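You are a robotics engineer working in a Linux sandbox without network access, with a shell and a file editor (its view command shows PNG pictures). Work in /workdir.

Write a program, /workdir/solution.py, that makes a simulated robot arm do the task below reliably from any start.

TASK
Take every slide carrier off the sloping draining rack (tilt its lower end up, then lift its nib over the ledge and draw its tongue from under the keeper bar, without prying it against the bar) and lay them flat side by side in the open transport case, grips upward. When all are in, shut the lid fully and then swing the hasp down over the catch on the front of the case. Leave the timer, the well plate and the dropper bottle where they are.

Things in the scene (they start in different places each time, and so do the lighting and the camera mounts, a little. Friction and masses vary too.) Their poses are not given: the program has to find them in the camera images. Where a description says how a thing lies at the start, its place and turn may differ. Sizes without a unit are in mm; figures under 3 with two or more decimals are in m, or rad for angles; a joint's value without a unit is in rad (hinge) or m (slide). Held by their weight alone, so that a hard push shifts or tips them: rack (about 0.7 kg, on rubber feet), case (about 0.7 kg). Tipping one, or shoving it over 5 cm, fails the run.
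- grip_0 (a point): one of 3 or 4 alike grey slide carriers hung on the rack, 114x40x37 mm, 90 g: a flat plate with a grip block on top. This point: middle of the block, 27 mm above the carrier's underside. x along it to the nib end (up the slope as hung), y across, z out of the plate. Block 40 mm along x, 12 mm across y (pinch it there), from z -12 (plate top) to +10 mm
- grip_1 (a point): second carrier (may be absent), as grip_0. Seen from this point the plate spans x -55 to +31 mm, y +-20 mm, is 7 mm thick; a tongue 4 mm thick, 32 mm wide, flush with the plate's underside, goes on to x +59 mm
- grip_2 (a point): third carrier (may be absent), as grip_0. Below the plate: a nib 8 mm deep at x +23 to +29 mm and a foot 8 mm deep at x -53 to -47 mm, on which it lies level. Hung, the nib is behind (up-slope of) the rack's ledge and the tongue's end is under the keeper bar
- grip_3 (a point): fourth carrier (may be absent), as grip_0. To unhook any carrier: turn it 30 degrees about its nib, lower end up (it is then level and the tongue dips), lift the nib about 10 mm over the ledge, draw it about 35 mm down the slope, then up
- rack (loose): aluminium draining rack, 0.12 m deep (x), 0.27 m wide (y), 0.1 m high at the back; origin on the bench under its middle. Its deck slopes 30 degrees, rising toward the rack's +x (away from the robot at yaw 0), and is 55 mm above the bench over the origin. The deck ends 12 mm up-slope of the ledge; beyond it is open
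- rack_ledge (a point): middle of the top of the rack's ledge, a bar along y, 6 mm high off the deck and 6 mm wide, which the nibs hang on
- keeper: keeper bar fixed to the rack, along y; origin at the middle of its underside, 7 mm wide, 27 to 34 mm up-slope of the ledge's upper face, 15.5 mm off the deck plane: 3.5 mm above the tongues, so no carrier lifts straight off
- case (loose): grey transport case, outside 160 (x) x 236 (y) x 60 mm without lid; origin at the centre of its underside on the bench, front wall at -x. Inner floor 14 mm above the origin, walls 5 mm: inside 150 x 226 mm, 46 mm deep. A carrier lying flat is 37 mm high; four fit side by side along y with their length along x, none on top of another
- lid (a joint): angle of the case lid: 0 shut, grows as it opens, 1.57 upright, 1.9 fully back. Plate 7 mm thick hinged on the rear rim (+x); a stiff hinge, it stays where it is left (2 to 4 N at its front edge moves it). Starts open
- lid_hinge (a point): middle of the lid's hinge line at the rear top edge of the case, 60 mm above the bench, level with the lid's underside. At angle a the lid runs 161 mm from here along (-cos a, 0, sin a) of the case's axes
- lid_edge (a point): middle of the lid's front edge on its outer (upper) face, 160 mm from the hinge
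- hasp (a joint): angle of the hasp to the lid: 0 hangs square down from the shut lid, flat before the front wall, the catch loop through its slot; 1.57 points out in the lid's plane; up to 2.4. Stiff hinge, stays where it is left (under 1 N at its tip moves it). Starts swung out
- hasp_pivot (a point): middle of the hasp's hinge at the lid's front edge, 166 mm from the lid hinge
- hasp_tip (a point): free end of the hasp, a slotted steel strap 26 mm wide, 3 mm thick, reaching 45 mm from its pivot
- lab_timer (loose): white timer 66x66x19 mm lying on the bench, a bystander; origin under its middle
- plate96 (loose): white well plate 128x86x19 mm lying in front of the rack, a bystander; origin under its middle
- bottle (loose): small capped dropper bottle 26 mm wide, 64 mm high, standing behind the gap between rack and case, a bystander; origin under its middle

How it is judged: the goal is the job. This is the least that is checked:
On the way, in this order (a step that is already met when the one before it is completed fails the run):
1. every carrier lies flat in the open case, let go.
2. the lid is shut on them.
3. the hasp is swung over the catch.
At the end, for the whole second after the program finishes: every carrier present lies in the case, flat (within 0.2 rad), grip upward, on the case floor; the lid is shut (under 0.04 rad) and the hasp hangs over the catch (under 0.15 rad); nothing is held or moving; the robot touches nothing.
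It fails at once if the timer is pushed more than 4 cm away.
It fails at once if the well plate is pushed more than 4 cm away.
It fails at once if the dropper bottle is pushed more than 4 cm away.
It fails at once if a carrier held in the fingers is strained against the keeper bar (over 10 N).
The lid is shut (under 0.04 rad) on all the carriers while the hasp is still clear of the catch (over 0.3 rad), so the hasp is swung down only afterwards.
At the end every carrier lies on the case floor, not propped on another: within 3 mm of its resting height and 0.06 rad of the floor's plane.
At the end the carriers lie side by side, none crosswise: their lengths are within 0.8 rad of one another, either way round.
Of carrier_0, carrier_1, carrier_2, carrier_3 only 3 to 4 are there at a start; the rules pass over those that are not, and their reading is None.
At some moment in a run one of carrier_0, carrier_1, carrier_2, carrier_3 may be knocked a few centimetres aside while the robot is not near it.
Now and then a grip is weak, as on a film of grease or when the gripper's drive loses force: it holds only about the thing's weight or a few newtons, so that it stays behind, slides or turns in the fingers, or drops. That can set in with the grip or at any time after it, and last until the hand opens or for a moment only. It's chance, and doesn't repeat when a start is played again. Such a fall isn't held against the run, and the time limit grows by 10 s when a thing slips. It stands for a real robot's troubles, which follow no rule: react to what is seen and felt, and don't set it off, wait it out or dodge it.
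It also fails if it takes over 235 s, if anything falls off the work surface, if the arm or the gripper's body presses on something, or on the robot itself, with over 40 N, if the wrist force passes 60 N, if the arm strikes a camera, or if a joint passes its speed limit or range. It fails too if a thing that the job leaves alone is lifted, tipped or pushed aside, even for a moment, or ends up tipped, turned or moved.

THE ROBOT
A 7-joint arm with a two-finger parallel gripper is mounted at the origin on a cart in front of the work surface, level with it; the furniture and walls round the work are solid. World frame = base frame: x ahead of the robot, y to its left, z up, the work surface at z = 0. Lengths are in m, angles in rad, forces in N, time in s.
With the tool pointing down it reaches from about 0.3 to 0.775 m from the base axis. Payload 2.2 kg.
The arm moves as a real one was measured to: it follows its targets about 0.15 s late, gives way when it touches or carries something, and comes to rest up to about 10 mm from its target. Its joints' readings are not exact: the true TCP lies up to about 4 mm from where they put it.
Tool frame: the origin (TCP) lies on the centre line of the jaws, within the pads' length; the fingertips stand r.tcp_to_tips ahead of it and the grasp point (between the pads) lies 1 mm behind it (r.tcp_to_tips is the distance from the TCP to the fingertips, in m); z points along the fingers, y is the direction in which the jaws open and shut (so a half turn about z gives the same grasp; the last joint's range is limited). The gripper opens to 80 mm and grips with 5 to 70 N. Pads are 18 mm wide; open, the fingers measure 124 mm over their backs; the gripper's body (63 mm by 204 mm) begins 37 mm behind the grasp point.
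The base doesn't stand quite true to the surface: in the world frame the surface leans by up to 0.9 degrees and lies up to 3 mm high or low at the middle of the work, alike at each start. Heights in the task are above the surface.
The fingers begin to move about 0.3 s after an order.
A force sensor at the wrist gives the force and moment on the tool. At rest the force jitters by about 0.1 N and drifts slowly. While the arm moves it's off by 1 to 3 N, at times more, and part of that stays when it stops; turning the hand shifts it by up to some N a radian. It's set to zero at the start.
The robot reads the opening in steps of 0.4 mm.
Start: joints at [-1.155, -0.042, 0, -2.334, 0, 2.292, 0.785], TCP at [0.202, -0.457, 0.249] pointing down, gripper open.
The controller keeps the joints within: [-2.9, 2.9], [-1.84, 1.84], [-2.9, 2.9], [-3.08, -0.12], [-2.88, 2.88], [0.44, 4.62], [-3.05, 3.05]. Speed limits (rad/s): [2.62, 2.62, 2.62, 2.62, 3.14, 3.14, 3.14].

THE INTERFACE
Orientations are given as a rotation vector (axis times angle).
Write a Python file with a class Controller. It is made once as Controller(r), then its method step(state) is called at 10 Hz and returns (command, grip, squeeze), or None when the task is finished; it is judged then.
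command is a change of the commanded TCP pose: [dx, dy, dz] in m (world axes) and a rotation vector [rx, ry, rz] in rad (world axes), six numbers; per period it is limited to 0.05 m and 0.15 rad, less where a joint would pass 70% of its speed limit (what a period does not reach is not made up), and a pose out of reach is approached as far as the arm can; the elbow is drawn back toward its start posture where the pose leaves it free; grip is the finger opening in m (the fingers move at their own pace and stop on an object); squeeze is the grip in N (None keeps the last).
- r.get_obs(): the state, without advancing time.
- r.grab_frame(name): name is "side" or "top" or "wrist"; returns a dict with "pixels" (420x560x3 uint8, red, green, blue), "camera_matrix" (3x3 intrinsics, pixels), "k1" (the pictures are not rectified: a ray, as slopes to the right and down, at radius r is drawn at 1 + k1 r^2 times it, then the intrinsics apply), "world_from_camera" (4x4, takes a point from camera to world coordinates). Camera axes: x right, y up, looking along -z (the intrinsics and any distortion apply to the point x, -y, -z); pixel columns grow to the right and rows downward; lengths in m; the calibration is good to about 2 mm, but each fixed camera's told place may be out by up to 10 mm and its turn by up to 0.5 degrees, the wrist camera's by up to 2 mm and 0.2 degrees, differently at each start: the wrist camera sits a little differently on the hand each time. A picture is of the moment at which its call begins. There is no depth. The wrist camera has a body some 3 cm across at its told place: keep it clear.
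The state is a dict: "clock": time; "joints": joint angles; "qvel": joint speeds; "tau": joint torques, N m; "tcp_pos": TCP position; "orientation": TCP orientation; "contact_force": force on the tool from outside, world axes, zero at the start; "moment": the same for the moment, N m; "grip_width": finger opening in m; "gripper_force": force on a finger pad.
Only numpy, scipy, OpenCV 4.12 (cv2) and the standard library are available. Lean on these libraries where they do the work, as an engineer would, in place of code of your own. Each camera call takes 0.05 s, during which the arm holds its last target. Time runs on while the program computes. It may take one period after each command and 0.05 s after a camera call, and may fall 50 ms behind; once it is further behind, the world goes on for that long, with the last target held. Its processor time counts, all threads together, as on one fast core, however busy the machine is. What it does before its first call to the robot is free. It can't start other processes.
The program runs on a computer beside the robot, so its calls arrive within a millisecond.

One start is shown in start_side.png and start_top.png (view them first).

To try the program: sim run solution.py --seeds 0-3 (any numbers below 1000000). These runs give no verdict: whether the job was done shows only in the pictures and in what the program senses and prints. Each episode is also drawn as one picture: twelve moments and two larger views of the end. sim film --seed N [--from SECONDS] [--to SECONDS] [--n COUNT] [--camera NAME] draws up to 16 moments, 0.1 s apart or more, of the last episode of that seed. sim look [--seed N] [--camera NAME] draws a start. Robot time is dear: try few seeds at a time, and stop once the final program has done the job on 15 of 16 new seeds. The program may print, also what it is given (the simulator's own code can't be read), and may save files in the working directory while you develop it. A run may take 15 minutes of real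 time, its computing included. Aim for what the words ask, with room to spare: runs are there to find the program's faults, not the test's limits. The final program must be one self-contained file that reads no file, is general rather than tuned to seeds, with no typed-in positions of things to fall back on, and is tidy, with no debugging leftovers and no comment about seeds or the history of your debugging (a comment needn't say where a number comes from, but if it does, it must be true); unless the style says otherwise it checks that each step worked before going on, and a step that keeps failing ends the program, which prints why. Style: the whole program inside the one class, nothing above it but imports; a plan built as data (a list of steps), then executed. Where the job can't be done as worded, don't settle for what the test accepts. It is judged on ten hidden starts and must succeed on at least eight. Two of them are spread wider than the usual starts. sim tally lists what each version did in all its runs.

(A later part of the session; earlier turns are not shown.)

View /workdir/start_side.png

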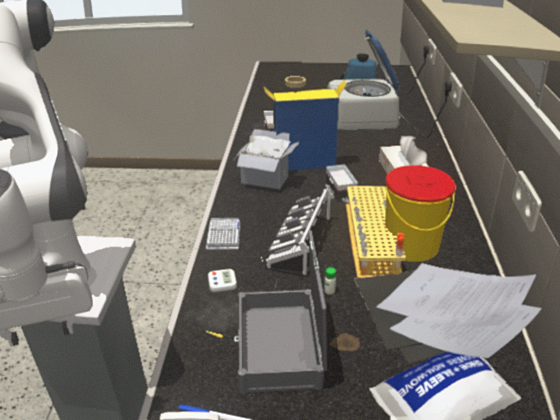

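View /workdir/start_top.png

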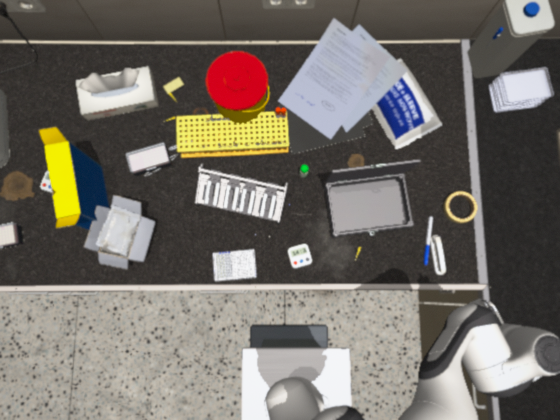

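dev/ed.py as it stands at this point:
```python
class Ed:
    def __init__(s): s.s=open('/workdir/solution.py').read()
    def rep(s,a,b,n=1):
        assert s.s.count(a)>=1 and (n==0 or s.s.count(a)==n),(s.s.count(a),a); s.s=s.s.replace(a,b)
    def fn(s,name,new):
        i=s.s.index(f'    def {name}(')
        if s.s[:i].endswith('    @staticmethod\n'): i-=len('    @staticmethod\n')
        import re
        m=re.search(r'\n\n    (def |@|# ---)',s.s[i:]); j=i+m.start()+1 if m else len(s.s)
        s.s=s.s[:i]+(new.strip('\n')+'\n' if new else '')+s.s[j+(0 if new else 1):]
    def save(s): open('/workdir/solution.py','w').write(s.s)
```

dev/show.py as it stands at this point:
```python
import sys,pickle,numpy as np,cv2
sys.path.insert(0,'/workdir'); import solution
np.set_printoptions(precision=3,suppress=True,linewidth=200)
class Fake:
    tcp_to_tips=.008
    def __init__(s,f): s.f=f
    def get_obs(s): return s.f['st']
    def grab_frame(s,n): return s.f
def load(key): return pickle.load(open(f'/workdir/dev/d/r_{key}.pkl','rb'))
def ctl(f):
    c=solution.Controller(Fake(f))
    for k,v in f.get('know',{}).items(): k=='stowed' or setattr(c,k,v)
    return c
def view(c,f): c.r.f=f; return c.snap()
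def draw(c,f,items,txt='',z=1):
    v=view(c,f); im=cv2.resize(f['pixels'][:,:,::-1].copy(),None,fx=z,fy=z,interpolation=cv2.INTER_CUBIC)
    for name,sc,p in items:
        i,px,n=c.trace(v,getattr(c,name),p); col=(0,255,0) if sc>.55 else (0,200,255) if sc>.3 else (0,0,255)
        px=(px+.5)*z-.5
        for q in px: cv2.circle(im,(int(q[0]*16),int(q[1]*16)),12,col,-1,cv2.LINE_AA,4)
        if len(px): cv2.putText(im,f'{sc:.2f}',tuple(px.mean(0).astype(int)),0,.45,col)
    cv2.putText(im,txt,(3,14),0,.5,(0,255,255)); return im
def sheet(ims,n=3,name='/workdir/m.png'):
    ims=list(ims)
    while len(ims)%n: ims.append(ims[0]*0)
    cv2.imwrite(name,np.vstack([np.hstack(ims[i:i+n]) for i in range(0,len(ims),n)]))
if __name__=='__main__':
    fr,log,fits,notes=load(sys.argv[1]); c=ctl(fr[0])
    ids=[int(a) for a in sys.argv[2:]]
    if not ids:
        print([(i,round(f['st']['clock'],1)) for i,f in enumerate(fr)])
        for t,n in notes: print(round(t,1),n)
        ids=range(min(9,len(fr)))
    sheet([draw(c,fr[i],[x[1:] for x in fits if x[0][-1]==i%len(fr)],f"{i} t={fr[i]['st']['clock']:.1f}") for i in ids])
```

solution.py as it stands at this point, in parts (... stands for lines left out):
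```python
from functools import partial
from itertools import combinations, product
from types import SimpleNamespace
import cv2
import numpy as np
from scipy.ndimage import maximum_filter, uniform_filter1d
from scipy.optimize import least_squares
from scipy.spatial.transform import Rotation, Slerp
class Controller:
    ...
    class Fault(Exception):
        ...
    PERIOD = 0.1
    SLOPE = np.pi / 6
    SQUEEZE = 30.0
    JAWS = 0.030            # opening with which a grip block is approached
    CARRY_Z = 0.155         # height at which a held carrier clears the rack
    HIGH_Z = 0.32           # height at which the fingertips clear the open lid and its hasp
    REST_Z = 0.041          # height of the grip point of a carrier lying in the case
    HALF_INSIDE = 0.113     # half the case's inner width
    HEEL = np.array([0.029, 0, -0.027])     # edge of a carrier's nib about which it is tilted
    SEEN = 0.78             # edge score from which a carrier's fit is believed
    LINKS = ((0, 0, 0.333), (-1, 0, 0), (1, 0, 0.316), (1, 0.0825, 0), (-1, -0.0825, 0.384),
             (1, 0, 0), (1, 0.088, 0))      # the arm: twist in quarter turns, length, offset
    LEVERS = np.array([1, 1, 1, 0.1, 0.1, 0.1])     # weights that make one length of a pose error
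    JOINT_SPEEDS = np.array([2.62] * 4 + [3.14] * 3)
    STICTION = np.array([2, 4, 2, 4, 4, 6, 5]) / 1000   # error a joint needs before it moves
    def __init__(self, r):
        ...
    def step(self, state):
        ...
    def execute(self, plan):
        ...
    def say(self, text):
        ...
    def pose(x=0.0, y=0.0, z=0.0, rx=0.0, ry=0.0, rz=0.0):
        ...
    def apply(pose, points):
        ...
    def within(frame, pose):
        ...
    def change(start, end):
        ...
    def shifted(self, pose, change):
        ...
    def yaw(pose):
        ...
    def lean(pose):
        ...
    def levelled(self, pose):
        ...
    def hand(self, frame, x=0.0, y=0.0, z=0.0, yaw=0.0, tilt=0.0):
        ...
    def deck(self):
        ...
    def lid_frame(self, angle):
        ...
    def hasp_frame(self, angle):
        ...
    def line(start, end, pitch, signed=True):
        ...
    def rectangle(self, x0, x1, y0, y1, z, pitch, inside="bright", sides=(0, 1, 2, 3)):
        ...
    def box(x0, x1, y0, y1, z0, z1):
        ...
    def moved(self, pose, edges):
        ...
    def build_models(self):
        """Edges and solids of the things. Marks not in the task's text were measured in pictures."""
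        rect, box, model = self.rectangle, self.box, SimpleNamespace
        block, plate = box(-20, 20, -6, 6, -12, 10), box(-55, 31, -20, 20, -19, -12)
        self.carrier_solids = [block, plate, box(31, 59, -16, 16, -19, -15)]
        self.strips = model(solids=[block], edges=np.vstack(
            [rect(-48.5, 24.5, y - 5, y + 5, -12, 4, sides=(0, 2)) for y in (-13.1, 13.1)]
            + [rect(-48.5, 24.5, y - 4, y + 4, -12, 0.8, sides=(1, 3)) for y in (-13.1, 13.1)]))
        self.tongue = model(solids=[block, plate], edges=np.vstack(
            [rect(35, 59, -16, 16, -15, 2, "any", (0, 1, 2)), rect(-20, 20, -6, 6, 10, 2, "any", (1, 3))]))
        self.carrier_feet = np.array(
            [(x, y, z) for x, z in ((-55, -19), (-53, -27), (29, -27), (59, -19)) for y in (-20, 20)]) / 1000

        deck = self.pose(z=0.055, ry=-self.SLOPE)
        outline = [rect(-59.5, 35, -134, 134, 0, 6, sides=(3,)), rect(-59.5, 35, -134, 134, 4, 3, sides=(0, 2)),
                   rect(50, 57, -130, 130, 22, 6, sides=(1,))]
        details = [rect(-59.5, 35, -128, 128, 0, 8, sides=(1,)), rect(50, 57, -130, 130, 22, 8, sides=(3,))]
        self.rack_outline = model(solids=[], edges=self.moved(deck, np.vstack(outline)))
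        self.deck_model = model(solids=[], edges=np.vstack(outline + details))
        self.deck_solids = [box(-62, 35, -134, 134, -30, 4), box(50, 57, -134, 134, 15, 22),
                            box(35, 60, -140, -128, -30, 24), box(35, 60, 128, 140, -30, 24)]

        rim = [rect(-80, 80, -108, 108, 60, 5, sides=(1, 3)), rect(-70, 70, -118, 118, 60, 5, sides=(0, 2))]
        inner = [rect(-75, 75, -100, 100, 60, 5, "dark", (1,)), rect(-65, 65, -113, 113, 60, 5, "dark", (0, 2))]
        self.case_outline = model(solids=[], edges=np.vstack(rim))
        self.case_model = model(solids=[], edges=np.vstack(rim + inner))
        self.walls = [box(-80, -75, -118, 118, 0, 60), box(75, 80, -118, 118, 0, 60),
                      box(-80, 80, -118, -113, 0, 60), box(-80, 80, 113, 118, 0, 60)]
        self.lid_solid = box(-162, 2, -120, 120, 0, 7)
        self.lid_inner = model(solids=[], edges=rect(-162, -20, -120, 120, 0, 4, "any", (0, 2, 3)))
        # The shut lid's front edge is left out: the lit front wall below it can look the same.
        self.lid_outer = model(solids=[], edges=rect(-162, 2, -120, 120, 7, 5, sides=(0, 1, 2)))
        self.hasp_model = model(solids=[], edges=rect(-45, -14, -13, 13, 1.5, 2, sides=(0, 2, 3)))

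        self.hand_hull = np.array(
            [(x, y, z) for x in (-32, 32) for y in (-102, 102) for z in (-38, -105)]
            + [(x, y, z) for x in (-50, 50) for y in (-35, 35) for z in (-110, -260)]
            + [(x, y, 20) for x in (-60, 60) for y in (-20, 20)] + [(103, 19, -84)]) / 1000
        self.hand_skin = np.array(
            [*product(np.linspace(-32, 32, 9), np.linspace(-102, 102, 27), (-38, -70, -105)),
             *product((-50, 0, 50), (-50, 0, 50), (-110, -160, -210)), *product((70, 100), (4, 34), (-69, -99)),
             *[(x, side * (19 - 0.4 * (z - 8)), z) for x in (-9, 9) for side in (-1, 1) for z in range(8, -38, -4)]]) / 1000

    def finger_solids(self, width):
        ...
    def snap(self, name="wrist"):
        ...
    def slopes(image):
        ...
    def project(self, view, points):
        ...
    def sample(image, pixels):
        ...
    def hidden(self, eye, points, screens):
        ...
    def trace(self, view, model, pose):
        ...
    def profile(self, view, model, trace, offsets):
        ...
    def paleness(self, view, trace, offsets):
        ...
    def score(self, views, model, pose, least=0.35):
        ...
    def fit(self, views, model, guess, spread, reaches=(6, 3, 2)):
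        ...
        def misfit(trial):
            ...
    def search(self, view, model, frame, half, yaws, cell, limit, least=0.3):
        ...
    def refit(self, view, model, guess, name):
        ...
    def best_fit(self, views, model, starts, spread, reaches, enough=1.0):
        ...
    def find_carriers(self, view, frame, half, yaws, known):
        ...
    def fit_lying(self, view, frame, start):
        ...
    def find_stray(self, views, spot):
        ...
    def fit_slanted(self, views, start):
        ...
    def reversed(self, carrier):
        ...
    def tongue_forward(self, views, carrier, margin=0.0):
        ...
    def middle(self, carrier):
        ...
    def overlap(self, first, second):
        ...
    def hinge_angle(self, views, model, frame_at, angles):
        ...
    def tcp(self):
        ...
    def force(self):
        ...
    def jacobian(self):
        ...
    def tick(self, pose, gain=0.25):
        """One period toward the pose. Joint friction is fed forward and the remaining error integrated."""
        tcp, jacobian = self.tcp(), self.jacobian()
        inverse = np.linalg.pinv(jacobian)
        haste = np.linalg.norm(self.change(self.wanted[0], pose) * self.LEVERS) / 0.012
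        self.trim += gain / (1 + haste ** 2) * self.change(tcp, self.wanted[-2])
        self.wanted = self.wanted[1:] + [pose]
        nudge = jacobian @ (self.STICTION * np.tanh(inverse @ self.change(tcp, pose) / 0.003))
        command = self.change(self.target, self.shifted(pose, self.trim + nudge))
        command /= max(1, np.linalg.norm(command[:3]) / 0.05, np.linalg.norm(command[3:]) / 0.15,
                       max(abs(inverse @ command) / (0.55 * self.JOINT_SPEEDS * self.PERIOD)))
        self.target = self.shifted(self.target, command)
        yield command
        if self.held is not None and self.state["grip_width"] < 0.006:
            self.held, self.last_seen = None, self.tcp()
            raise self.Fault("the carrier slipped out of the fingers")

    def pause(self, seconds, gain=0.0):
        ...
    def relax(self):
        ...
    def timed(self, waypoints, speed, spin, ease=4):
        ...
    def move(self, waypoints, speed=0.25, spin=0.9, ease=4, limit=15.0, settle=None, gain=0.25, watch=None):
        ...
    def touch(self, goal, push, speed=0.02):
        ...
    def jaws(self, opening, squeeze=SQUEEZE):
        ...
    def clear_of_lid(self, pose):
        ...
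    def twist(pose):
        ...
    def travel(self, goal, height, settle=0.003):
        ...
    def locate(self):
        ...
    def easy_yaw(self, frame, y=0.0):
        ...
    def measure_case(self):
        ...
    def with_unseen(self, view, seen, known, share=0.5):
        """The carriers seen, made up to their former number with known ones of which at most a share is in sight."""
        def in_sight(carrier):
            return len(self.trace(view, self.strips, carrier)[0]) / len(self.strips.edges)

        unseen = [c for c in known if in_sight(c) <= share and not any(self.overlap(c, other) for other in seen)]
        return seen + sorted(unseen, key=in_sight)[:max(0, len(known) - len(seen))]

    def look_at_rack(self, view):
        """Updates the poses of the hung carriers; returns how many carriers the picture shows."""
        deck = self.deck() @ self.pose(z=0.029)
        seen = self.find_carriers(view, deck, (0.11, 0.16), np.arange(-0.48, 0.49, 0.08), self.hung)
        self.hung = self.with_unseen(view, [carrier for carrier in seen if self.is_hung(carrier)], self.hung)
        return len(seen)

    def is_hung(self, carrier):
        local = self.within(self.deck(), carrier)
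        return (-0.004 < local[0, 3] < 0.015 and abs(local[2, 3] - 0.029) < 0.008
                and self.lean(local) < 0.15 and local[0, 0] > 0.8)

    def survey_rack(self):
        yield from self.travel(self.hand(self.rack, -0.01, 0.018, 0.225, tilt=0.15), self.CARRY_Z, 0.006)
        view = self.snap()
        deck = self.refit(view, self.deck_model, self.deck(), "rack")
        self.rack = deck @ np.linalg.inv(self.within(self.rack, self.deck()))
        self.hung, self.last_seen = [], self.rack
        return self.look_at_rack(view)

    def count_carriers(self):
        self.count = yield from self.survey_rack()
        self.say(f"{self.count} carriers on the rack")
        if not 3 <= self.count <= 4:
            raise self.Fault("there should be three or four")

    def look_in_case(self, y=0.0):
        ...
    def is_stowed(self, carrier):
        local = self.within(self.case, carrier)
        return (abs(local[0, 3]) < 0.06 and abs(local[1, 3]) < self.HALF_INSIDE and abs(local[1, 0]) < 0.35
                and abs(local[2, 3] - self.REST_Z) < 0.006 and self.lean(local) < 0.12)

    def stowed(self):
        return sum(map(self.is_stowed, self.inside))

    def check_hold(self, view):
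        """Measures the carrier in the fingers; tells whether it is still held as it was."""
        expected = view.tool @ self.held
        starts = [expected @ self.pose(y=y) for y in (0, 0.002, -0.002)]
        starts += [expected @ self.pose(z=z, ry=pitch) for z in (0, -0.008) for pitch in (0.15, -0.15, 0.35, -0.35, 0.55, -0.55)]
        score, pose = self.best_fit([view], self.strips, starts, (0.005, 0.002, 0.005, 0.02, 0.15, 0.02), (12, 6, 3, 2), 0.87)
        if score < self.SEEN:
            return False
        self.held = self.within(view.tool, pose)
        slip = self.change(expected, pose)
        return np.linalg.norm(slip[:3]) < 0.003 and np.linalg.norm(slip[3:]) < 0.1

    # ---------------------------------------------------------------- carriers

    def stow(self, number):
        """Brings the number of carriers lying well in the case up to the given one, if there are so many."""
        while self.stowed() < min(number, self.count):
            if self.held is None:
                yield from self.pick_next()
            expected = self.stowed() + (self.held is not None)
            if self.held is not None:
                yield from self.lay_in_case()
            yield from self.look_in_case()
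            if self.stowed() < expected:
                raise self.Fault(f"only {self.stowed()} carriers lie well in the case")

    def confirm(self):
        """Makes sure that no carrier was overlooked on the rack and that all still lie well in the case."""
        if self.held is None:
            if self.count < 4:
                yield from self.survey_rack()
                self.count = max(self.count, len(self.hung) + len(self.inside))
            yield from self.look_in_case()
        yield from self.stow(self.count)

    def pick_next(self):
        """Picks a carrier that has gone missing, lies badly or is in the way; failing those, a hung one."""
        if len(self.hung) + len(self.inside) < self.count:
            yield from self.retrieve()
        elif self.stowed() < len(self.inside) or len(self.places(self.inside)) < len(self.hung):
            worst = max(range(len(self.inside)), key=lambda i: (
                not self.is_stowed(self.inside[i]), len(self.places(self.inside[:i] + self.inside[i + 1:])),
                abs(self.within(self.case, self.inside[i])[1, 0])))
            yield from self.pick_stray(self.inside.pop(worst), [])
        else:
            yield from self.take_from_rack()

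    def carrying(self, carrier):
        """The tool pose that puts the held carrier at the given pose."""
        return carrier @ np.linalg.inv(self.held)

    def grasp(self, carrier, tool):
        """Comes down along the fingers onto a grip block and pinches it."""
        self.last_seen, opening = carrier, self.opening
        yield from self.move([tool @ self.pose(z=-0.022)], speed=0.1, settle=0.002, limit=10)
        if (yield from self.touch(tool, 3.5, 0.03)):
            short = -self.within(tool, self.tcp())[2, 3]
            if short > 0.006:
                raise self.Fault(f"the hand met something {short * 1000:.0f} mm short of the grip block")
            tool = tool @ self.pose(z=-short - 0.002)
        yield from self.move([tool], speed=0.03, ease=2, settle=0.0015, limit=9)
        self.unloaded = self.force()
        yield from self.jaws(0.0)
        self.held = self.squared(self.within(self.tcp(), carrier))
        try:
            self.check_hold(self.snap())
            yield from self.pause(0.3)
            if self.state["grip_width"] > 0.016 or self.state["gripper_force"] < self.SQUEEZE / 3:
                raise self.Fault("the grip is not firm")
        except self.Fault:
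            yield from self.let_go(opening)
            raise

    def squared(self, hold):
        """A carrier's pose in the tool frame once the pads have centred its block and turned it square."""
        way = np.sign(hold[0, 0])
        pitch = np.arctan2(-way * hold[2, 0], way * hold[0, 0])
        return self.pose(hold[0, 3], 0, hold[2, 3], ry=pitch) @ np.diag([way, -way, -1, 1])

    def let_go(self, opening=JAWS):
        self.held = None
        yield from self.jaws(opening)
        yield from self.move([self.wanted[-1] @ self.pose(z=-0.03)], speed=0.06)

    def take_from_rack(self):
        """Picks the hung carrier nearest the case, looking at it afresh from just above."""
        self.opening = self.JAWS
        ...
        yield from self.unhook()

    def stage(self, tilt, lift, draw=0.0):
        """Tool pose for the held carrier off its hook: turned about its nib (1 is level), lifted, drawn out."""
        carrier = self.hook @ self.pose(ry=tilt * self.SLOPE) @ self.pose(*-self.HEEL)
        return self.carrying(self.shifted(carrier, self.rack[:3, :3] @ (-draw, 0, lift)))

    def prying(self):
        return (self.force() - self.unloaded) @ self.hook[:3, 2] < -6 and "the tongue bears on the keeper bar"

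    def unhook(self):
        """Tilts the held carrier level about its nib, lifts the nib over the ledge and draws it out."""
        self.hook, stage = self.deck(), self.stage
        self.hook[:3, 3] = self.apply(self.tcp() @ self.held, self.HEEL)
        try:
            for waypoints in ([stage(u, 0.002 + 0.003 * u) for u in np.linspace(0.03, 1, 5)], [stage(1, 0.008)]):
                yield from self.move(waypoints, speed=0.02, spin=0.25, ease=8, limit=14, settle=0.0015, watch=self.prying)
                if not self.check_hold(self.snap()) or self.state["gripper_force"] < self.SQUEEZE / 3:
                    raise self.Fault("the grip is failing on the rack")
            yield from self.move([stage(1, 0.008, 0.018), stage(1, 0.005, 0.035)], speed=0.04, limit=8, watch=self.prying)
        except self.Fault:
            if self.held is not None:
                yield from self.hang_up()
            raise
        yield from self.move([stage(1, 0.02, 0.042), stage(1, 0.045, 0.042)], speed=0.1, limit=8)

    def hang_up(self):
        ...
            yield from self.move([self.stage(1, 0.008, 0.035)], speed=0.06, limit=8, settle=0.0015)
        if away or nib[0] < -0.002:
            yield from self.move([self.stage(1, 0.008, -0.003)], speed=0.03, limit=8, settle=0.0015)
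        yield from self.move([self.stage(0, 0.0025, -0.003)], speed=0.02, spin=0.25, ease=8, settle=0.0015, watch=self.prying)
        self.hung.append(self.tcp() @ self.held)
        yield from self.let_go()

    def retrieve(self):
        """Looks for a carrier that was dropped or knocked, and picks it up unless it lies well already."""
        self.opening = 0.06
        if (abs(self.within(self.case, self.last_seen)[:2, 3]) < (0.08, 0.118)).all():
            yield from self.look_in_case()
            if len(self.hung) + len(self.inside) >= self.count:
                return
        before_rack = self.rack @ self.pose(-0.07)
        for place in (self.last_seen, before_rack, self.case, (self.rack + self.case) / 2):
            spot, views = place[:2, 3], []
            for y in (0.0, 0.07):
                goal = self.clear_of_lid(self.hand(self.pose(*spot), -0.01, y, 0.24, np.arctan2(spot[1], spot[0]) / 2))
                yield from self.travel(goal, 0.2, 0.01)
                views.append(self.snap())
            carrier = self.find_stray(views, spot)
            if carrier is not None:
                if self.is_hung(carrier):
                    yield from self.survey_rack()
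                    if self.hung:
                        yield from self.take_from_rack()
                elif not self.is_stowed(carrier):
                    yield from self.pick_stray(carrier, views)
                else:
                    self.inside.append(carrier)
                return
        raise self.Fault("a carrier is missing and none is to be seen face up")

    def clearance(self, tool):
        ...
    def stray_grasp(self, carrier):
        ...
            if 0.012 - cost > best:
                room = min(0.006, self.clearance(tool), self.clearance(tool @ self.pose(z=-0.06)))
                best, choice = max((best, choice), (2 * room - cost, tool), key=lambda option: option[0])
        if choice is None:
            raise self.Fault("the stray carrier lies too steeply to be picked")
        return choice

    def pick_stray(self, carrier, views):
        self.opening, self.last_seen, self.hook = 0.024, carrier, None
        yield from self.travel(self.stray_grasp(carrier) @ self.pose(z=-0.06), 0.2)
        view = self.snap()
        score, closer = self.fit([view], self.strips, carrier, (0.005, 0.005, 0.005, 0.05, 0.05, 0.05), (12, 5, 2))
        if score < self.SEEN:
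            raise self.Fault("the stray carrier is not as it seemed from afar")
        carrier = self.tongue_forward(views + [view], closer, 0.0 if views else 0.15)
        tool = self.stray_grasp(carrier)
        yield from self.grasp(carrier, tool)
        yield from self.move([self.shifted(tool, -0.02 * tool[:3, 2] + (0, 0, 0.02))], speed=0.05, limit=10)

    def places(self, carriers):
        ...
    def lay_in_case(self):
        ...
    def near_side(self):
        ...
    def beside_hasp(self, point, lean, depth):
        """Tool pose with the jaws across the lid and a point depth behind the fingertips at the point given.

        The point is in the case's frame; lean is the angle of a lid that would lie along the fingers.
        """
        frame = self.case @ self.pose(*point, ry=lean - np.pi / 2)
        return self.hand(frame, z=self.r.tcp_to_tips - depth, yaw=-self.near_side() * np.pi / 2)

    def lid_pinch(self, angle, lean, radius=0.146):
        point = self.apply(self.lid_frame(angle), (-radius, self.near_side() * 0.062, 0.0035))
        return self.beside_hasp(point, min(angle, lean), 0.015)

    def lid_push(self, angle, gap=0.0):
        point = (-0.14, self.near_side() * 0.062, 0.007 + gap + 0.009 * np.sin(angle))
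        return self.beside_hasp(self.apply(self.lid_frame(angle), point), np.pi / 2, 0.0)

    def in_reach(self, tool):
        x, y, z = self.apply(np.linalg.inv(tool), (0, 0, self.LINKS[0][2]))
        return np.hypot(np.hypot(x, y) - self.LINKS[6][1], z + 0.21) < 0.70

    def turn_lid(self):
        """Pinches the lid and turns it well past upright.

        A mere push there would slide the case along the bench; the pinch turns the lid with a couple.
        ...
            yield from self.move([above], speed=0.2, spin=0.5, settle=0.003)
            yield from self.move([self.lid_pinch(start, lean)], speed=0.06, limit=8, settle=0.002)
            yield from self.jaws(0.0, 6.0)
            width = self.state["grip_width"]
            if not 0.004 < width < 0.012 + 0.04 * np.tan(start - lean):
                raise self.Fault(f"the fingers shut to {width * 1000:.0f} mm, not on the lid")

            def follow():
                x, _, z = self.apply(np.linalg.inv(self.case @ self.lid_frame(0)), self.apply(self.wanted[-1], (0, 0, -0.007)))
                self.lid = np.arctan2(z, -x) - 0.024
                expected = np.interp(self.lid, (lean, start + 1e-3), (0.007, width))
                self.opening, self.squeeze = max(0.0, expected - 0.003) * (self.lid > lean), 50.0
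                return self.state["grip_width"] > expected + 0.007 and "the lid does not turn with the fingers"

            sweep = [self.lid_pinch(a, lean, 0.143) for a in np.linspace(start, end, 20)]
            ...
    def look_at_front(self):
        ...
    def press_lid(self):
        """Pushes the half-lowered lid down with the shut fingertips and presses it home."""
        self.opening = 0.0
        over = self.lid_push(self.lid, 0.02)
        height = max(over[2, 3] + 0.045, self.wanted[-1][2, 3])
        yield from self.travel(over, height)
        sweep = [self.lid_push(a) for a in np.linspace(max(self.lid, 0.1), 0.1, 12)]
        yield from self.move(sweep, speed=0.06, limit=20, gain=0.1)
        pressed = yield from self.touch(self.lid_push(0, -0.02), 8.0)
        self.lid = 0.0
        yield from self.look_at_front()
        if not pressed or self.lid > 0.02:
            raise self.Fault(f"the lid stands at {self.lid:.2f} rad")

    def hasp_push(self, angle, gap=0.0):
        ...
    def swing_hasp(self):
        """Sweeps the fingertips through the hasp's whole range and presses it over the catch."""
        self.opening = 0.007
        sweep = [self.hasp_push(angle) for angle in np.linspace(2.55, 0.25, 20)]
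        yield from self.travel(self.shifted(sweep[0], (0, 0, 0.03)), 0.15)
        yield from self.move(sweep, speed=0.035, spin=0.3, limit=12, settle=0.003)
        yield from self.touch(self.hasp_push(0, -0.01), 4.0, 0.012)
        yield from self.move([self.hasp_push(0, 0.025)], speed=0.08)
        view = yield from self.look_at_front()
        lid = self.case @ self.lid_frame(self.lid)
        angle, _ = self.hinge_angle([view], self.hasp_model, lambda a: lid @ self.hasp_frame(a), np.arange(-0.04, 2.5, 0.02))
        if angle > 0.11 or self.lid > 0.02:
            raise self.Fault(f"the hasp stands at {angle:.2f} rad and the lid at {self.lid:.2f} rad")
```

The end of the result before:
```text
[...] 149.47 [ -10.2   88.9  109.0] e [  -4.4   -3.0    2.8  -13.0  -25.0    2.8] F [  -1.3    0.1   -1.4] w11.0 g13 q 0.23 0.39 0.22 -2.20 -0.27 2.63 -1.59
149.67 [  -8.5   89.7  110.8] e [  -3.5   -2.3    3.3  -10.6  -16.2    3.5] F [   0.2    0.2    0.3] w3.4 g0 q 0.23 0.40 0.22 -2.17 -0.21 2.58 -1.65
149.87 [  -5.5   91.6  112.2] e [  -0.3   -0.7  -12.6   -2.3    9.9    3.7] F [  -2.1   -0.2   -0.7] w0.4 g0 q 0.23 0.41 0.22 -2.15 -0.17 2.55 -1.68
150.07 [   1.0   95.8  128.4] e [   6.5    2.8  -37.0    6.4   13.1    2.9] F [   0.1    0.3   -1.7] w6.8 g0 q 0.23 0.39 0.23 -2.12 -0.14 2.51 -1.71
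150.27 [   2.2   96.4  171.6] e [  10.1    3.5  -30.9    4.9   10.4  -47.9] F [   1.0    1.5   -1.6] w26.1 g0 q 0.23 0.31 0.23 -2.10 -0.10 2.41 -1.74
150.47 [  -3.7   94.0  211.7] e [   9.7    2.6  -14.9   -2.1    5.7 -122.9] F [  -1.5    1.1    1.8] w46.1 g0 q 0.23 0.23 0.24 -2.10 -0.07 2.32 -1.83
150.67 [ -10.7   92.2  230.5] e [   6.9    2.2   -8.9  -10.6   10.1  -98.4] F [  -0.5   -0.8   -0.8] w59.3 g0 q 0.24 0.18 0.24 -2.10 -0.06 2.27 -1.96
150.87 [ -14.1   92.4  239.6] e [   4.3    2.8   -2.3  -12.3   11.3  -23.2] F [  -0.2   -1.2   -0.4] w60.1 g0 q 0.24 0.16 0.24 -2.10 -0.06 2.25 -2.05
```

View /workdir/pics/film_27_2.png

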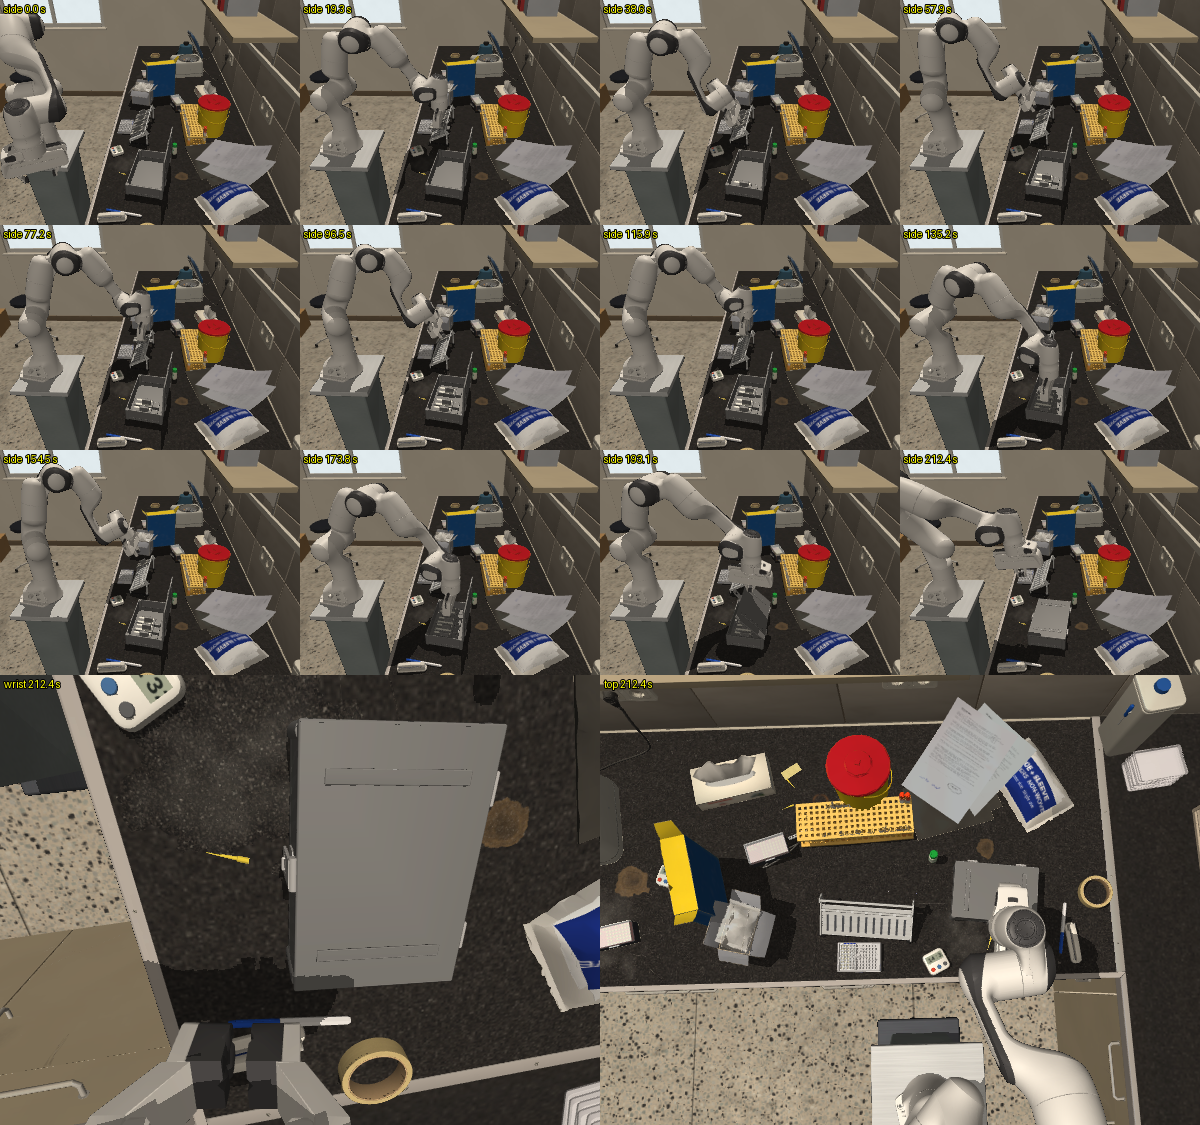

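```bash
cd /workdir/dev; python3 - <<'E'
from ed import Ed
e=Ed()
e.rep('''        pressed = yield from self.touch(self.lid_push(0, -0.02), 8.0)
''','''        pressed = yield from self.touch(self.lid_push(0, -0.02), 8.0)
        yield from self.move([self.lid_push(0, 0.03)], speed=0.15, limit=30)
''')
e.rep('''            if self.state["grip_width"] > 0.016 or self.state["gripper_force"] < self.SQUEEZE / 3:''','''            if not self.firm():''')
e.rep('''self.snap()) or self.state["gripper_force"] < self.SQUEEZE / 3:''','''self.snap()) or not self.firm():''')
e.rep('''    def squared(self''','''    def firm(self):
        return self.state["grip_width"] < 0.016 and self.state["gripper_force"] > 0.7 * self.SQUEEZE

    def squared(self''')
e.rep('''    def check_hold(self''','''    def missing(self):
        return len(self.hung) + len(self.inside) < self.count

    def check_hold(self''')
e.rep('''        self.hung, self.last_seen = [], self.rack
''','''        self.hung = []
''')
e.rep('''        self.count = yield from self.survey_rack()
''','''        self.count = yield from self.survey_rack()
        self.last_seen = self.rack
''')
e.fn('stow','''
    def stow(self, number):
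        """Brings the number of carriers lying well in the case up to the given one, if there are so many."""
        rounds = 0
        while self.stowed() < min(number, self.count):
            rounds += 1
            if rounds > self.count:
                raise self.Fault("shifting the carriers in the case makes no room")
            if self.held is None:
                yield from self.pick_next()
            expected = self.stowed() + (self.held is not None)
            if self.held is not None:
                yield from self.lay_in_case()
            yield from self.look_in_case()
            if self.stowed() < expected:
                raise self.Fault(f"only {self.stowed()} carriers lie well in the case")
''')
e.fn('pick_next','''
    def pick_next(self):
        """Picks a carrier that has gone missing, lies badly or is in the way; failing those, a hung one."""
        if self.missing() and (abs(self.within(self.case, self.last_seen)[:2, 3]) < (0.08, 0.118)).all():
            yield from self.look_in_case()
        if self.missing():
            yield from self.survey_rack()
        if self.missing():
            yield from self.retrieve()
        elif self.stowed() < len(self.inside) or len(self.places(self.inside)) < len(self.hung):
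            worst = max(range(len(self.inside)), key=lambda i: (
                not self.is_stowed(self.inside[i]), len(self.places(self.inside[:i] + self.inside[i + 1:])),
                abs(self.within(self.case, self.inside[i])[1, 0])))
            yield from self.pick_stray(self.inside.pop(worst), [])
        elif self.hung:
            yield from self.take_from_rack()
''')
e.fn('retrieve','''
    def retrieve(self):
        """Searches for a carrier that was dropped, and picks it up unless it lies well already."""
        for place in (self.last_seen, self.rack @ self.pose(-0.07), self.case, (self.rack + self.case) / 2):
            spot, views = place[:2, 3], []
            for y in (0.0, 0.07):
                goal = self.hand(self.pose(*spot), -0.01, y, 0.24, np.arctan2(spot[1], spot[0]) / 2)
                yield from self.travel(self.clear_of_lid(goal), 0.2, 0.01)
                views.append(self.snap())
            carrier = self.find_stray(views, spot)
            if carrier is None:
                continue
            if self.is_stowed(carrier):
                self.inside.append(carrier)
            elif self.is_hung(carrier):
                self.hung.append(carrier)
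                yield from self.take_from_rack()
            else:
                yield from self.pick_stray(carrier, views)
            return
        raise self.Fault("a carrier is missing and none is to be seen face up")
''')
e.rep('''            self.held, self.last_seen = None, self.tcp()
''','''            self.held, self.last_seen, self.opening = None, self.tcp(), 0.06
''')
e.save()
E
cd ..; awk 'length>120{print FILENAME": "FNR": "length}' solution.py | wc -l; awk 'length>120{print FNR": "$0}' solution.py; python3 -m pyflakes solution.py 2>&1 | head
```

```text
14
212:              *[(x, side * (19 - 0.4 * (z - 8)), z) for x in (-9, 9) for side in (-1, 1) for z in range(8, -38, -4)]]) / 1000
230:             image=np.log(grey), slopes=self.slopes(grey) / level[..., None], matrix=frame["camera_matrix"], k1=frame["k1"],
352:         score, pose = self.best_fit([view], model, [guess] + level, (0.01, 0.01, 0.01, 0.003, 0.003, 0.05), (12, 6, 3, 2))
415:         for x, roll, pitch in ((0, 0, 0), (0.007, 0, 0), (-0.007, 0, 0), (0, 0, 0.5), (0, 0, -0.5), (0, 0.5, 0), (0, -0.5, 0)):
669:         starts += [expected @ self.pose(z=z, ry=pitch) for z in (0, -0.008) for pitch in (0.15, -0.15, 0.35, -0.35, 0.55, -0.55)]
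670:         score, pose = self.best_fit([view], self.strips, starts, (0.005, 0.002, 0.005, 0.02, 0.15, 0.02), (12, 6, 3, 2), 0.87)
796:                 yield from self.move(waypoints, speed=0.02, spin=0.25, ease=8, limit=14, settle=0.0015, watch=self.prying)
799:             yield from self.move([stage(1, 0.008, 0.018), stage(1, 0.005, 0.035)], speed=0.04, limit=8, watch=self.prying)
816:         yield from self.move([self.stage(0, 0.0025, -0.003)], speed=0.02, spin=0.25, ease=8, settle=0.0015, watch=self.prying)
889:         return [side * min(y, end - 0.019) for start, end in free for y in np.arange(start + 0.02, end - 0.017, 0.04 + gap)]
966:                 x, _, z = self.apply(np.linalg.inv(self.case @ self.lid_frame(0)), self.apply(self.wanted[-1], (0, 0, -0.007)))
985:         yield from self.travel(self.beside_hasp((-0.1 - side * 0.019, side * 0.02, 0.27), np.pi / 2 - 0.15, 0.0), 0.2, 0.006)
988:         _, lid = self.fit([view], self.lid_outer, self.levelled(lid), (0.005, 0.005, 0.002, 0.002, 0.05, 0.02), (10, 5, 2))
1026:         angle, _ = self.hinge_angle([view], self.hasp_model, lambda a: lid @ self.hasp_frame(a), np.arange(-0.04, 2.5, 0.02))
```

```bash
cd /workdir/dev; python3 - <<'E'
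from ed import Ed
e=Ed()
e.rep("self.held, self.last_seen, self.opening = None, self.tcp(), 0.06","self.held, self.last_seen = None, self.tcp()")
e.rep('''lies well already."""
        for place''','''lies well already."""
        self.opening = 0.06
        for place''')
e.rep('''        self.hand_skin = np.array(
            [*product(np.linspace(-32, 32, 9), np.linspace(-102, 102, 27), (-38, -70, -105)),
             *product((-50, 0, 50), (-50, 0, 50), (-110, -160, -210)), *product((70, 100), (4, 34), (-69, -99)),
             *[(x, side * (19 - 0.4 * (z - 8)), z) for x in (-9, 9) for side in (-1, 1) for z in range(8, -38, -4)]]) / 1000
''','''        body = product(np.linspace(-32, 32, 9), np.linspace(-102, 102, 27), (-38, -70, -105))
        wrist = product((-50, 0, 50), (-50, 0, 50), (-110, -160, -210))
        camera = product((70, 100), (4, 34), (-69, -99))
        fingers = [(x, side * (22 - 0.4 * (z - 8)), z) for x, side, z in product((-9, 9), (-1, 1), range(8, -38, -4))]
        self.hand_skin = np.array([*body, *wrist, *camera, *fingers]) / 1000
''')
e.rep('''            image=np.log(grey), slopes=self.slopes(grey) / level[..., None], matrix=frame["camera_matrix"], k1=frame["k1"],
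''','''            image=np.log(grey), slopes=self.slopes(grey) / level[..., None],
            matrix=frame["camera_matrix"], k1=frame["k1"],
''')
e.rep('''        score, pose = self.best_fit([view], model, [guess] + level, (0.01, 0.01, 0.01, 0.003, 0.003, 0.05), (12, 6, 3, 2))
''','''        spread = (0.01, 0.01, 0.01, 0.003, 0.003, 0.05)
        score, pose = self.best_fit([view], model, [guess] + level, spread, (12, 6, 3, 2))
''')
e.rep('''        for x, roll, pitch in ((0, 0, 0), (0.007, 0, 0), (-0.007, 0, 0), (0, 0, 0.5), (0, 0, -0.5), (0, 0.5, 0), (0, -0.5, 0)):
''','''        for x, roll, pitch in ((0, 0, 0), (0.007, 0, 0), (-0.007, 0, 0),
                               (0, 0, 0.5), (0, 0, -0.5), (0, 0.5, 0), (0, -0.5, 0)):
''')
e.rep('''        starts += [expected @ self.pose(z=z, ry=pitch) for z in (0, -0.008) for pitch in (0.15, -0.15, 0.35, -0.35, 0.55, -0.55)]
        score, pose = self.best_fit([view], self.strips, starts, (0.005, 0.002, 0.005, 0.02, 0.15, 0.02), (12, 6, 3, 2), 0.87)
''','''        starts += [expected @ self.pose(z=z, ry=sign * pitch)
                   for z, pitch, sign in product((0, -0.008), (0.15, 0.35, 0.55), (1, -1))]
        spread = (0.005, 0.002, 0.005, 0.02, 0.15, 0.02)
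        score, pose = self.best_fit([view], self.strips, starts, spread, (12, 6, 3, 2), 0.87)
''')
e.rep('''                yield from self.move(waypoints, speed=0.02, spin=0.25, ease=8, limit=14, settle=0.0015, watch=self.prying)
''','''                yield from self.ease_along(waypoints)
''')
e.rep('''            yield from self.move([stage(1, 0.008, 0.018), stage(1, 0.005, 0.035)], speed=0.04, limit=8, watch=self.prying)
''','''            draw = [stage(1, 0.008, 0.018), stage(1, 0.005, 0.035)]
            yield from self.move(draw, speed=0.04, limit=8, watch=self.prying)
''')
e.rep('''        yield from self.move([self.stage(0, 0.0025, -0.003)], speed=0.02, spin=0.25, ease=8, settle=0.0015, watch=self.prying)
''','''        yield from self.ease_along([self.stage(0, 0.0025, -0.003)])
''')
e.rep('''    def unhook(self):''','''    def ease_along(self, waypoints):
        """Moves slowly and smoothly while the tongue is under the keeper bar."""
        yield from self.move(waypoints, speed=0.02, spin=0.25, ease=8, limit=14, settle=0.0015, watch=self.prying)

    def unhook(self):''')
e.rep('''        return [side * min(y, end - 0.019) for start, end in free for y in np.arange(start + 0.02, end - 0.017, 0.04 + gap)]
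''','''        return [side * min(y, end - 0.019)
                for start, end in free for y in np.arange(start + 0.02, end - 0.017, 0.04 + gap)]
''')
e.rep('''                x, _, z = self.apply(np.linalg.inv(self.case @ self.lid_frame(0)), self.apply(self.wanted[-1], (0, 0, -0.007)))
''','''                x, _, z = self.apply(self.within(self.case @ self.lid_frame(0), self.wanted[-1]), (0, 0, -0.007))
''')
e.rep('''        yield from self.travel(self.beside_hasp((-0.1 - side * 0.019, side * 0.02, 0.27), np.pi / 2 - 0.15, 0.0), 0.2, 0.006)
''','''        goal = self.beside_hasp((-0.1 - side * 0.019, side * 0.02, 0.27), np.pi / 2 - 0.15, 0.0)
        yield from self.travel(goal, 0.2, 0.006)
''')
e.rep('''        _, lid = self.fit([view], self.lid_outer, self.levelled(lid), (0.005, 0.005, 0.002, 0.002, 0.05, 0.02), (10, 5, 2))
''','''        spread = (0.005, 0.005, 0.002, 0.002, 0.05, 0.02)
        _, lid = self.fit([view], self.lid_outer, self.levelled(lid), spread, (10, 5, 2))
''')
e.rep('''        lid = self.case @ self.lid_frame(self.lid)
        angle, _ = self.hinge_angle([view], self.hasp_model, lambda a: lid @ self.hasp_frame(a), np.arange(-0.04, 2.5, 0.02))
        if angle > 0.11 or self.lid > 0.02:
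''','''        lid, angles = self.case @ self.lid_frame(self.lid), np.arange(-0.04, 2.5, 0.02)
        angle, score = self.hinge_angle([view], self.hasp_model, lambda a: lid @ self.hasp_frame(a), angles)
        if score < 0.4:
            raise self.Fault("the hasp is not to be seen")
        if angle > 0.11 or self.lid > 0.02:
''')
e.rep('''    def look_at_rack(self, view):''','''    def look_at_rack(self, view):''')
e.rep('''    def survey_rack(self):
''','''    def survey_rack(self):
        """Measures the rack and its carriers afresh from above; returns how many carriers it shows."""
''')
e.rep('''    def pick_stray(self, carrier, views):
''','''    def pick_stray(self, carrier, views):
        """Picks a carrier that is not on its hook; views are earlier pictures of it."""
''')
e.rep('''    def let_go(self, opening=JAWS):
''','''    def let_go(self, opening=JAWS):
        """Opens the fingers and backs off along them."""
''')
e.rep('''    def lid_pinch(self, angle, lean, radius=0.146):
''','''    def lid_pinch(self, angle, lean, radius=0.146):
        """Tool pose with the pads on either face of the lid, radius from its hinge."""
''')
e.rep('''    def lid_push(self, angle, gap=0.0):
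''','''    def lid_push(self, angle, gap=0.0):
        """Tool pose, fingers down, with their tips the gap away from the lid's outer face."""
''')
e.rep('''    def in_reach(self, tool):
''','''    def in_reach(self, tool):
        """Whether the tool pose leaves the wrist within easy reach of the shoulder."""
''')
e.rep('''    def prying(self):
''','''    def prying(self):
        """A complaint if the held carrier is being pushed toward the deck, which only the keeper bar does."""
''')
e.rep('''            def follow():
''','''            def follow():
                """Tightens the fingers as the lid comes into line; complains if it forces them apart."""
''')
e.save()
E
cd ..; awk 'length>120{print FNR": "$0}' solution.py; python3 -c "import solution"; sim run dev/wrap.py --seeds 107,113,300,301 2>&1
```

```text
seed 107: ran (98.33 s, 6.53 s of it while the program computed)
  peaks (forces smoothed over 0.04 s; joint_speed as a share of its limit): {'wrist_N': 11.82, 'joint_speed': 0.69}
  printed:
    [  0.1 s] find the rack and the case: done
    [  6.8 s]   lid_inner 1.70 score 0.86
    [  6.8 s] measure the case: done
    [  9.5 s] 4 carriers on the rack
    [  9.5 s] count the carriers: done
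    [ 34.8 s] stow carrier 1: done
    [ 61.0 s] stow carrier 2: done
    [ 81.5 s] stow carrier 3: try 1 failed: met 9 N
    [ 85.2 s] stow carrier 3: try 2 failed: met 16 N
    [ 89.0 s] stow carrier 3: try 3 failed: met 15 N
    [ 92.9 s] stow carrier 3: try 4 failed: met 15 N
    [ 97.0 s] stow carrier 3: try 5 failed: met 9 N
    [ 97.0 s] stopping: could not stow carrier 3
    key 8126
seed 113: ran (120.42 s, 5.58 s of it while the program computed)
  peaks (forces smoothed over 0.04 s; joint_speed as a share of its limit): {'wrist_N': 9.19, 'joint_speed': 0.69}
  printed:
    [  0.1 s] find the rack and the case: done
    [  6.1 s]   lid_inner 1.59 score 0.69
    [  6.1 s] measure the case: done
    [  8.4 s] 3 carriers on the rack
    [  8.4 s] count the carriers: done
    [ 32.3 s] stow carrier 1: done
    [ 56.9 s] stow carrier 2: done
    [ 82.1 s] stow carrier 3: done
    [ 82.1 s] stow carrier 4: done
    [ 87.5 s] confirm that all are in the case: done
    [ 99.3 s] turn the lid down: done
    [107.2 s]   lid -0.015 case moved [ 0.277  2.188 -1.145  0.335  0.577 47.264]
    [107.2 s] press the lid shut: done
    [118.8 s]   lid -0.013 case moved [-0.497 -0.069 -1.402 -0.029  0.002 -1.356]
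    [118.8 s]   hasp_model -0.02 score 0.75
    [118.8 s] swing the hasp down: done
    key 4171
seed 300: ran (144.22 s, 5.87 s of it while the program computed)
  peaks (forces smoothed over 0.04 s; joint_speed as a share of its limit): {'wrist_N': 14.26, 'joint_speed': 0.7}
  printed:
    [  0.1 s] find the rack and the case: done
    [  6.3 s]   lid_inner 1.72 score 0.78
    [  6.3 s] measure the case: done
    [  8.6 s] 3 carriers on the rack
    [  8.6 s] count the carriers: done
    [ 32.9 s] stow carrier 1: done
    [ 46.1 s]   weak force 11.3 w 12.1
    [ 52.8 s] stow carrier 2: try 1 failed: the grip is failing on the rack
    [ 54.2 s]   carrier moved 6 mm at [0.522 0.131 0.079] yaw -0.18
    [ 77.2 s] stow carrier 2: done
    [103.0 s] stow carrier 3: done
    [103.0 s] stow carrier 4: done
    [108.2 s] confirm that all are in the case: done
    [119.7 s] turn the lid down: done
    [128.5 s]   lid -0.012 case moved [ 2.418 -1.493 -0.499 -0.348  0.688 43.694]
    [128.5 s] press the lid shut: done
    [142.7 s]   lid -0.011 case moved [-0.728  0.15  -1.309  0.112  0.013 -0.161]
    [142.7 s]   hasp_model -0.02 score 0.77
    [142.7 s] swing the hasp down: done
    key 929
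seed 301: ran (121.7 s, 5.65 s of it while the program computed)
  peaks (forces smoothed over 0.04 s; joint_speed as a share of its limit): {'wrist_N': 13.96, 'joint_speed': 0.69}
  printed:
    [  0.1 s] find the rack and the case: done
    [  6.2 s]   lid_inner 1.45 score 0.77
    [  6.2 s] measure the case: done
    [  8.6 s] 3 carriers on the rack
    [  8.6 s] count the carriers: done
    [ 34.3 s] stow carrier 1: done
    [ 58.5 s] stow carrier 2: done
    [ 83.5 s] stow carrier 3: done
    [ 83.5 s] stow carrier 4: done
    [ 88.8 s] confirm that all are in the case: done
    [100.3 s] turn the lid down: done
    [108.5 s]   lid -0.004 case moved [-0.844  1.757 -2.141  0.535 -0.045 26.489]
    [108.5 s] press the lid shut: done
    [120.2 s]   lid -0.005 case moved [-0.379 -0.153 -1.003 -0.139  0.02  -0.769]
    [120.2 s]   hasp_model -0.02 score 0.77
    [120.2 s] swing the hasp down: done
    key 8076
seed 107 drawn, picture: /workdir/pics/film_31_107.png
seed 113 drawn, picture: /workdir/pics/film_31_113.png
seed 300 drawn, picture: /workdir/pics/film_31_300.png
seed 301 drawn, picture: /workdir/pics/film_31_301.png
4 run
```

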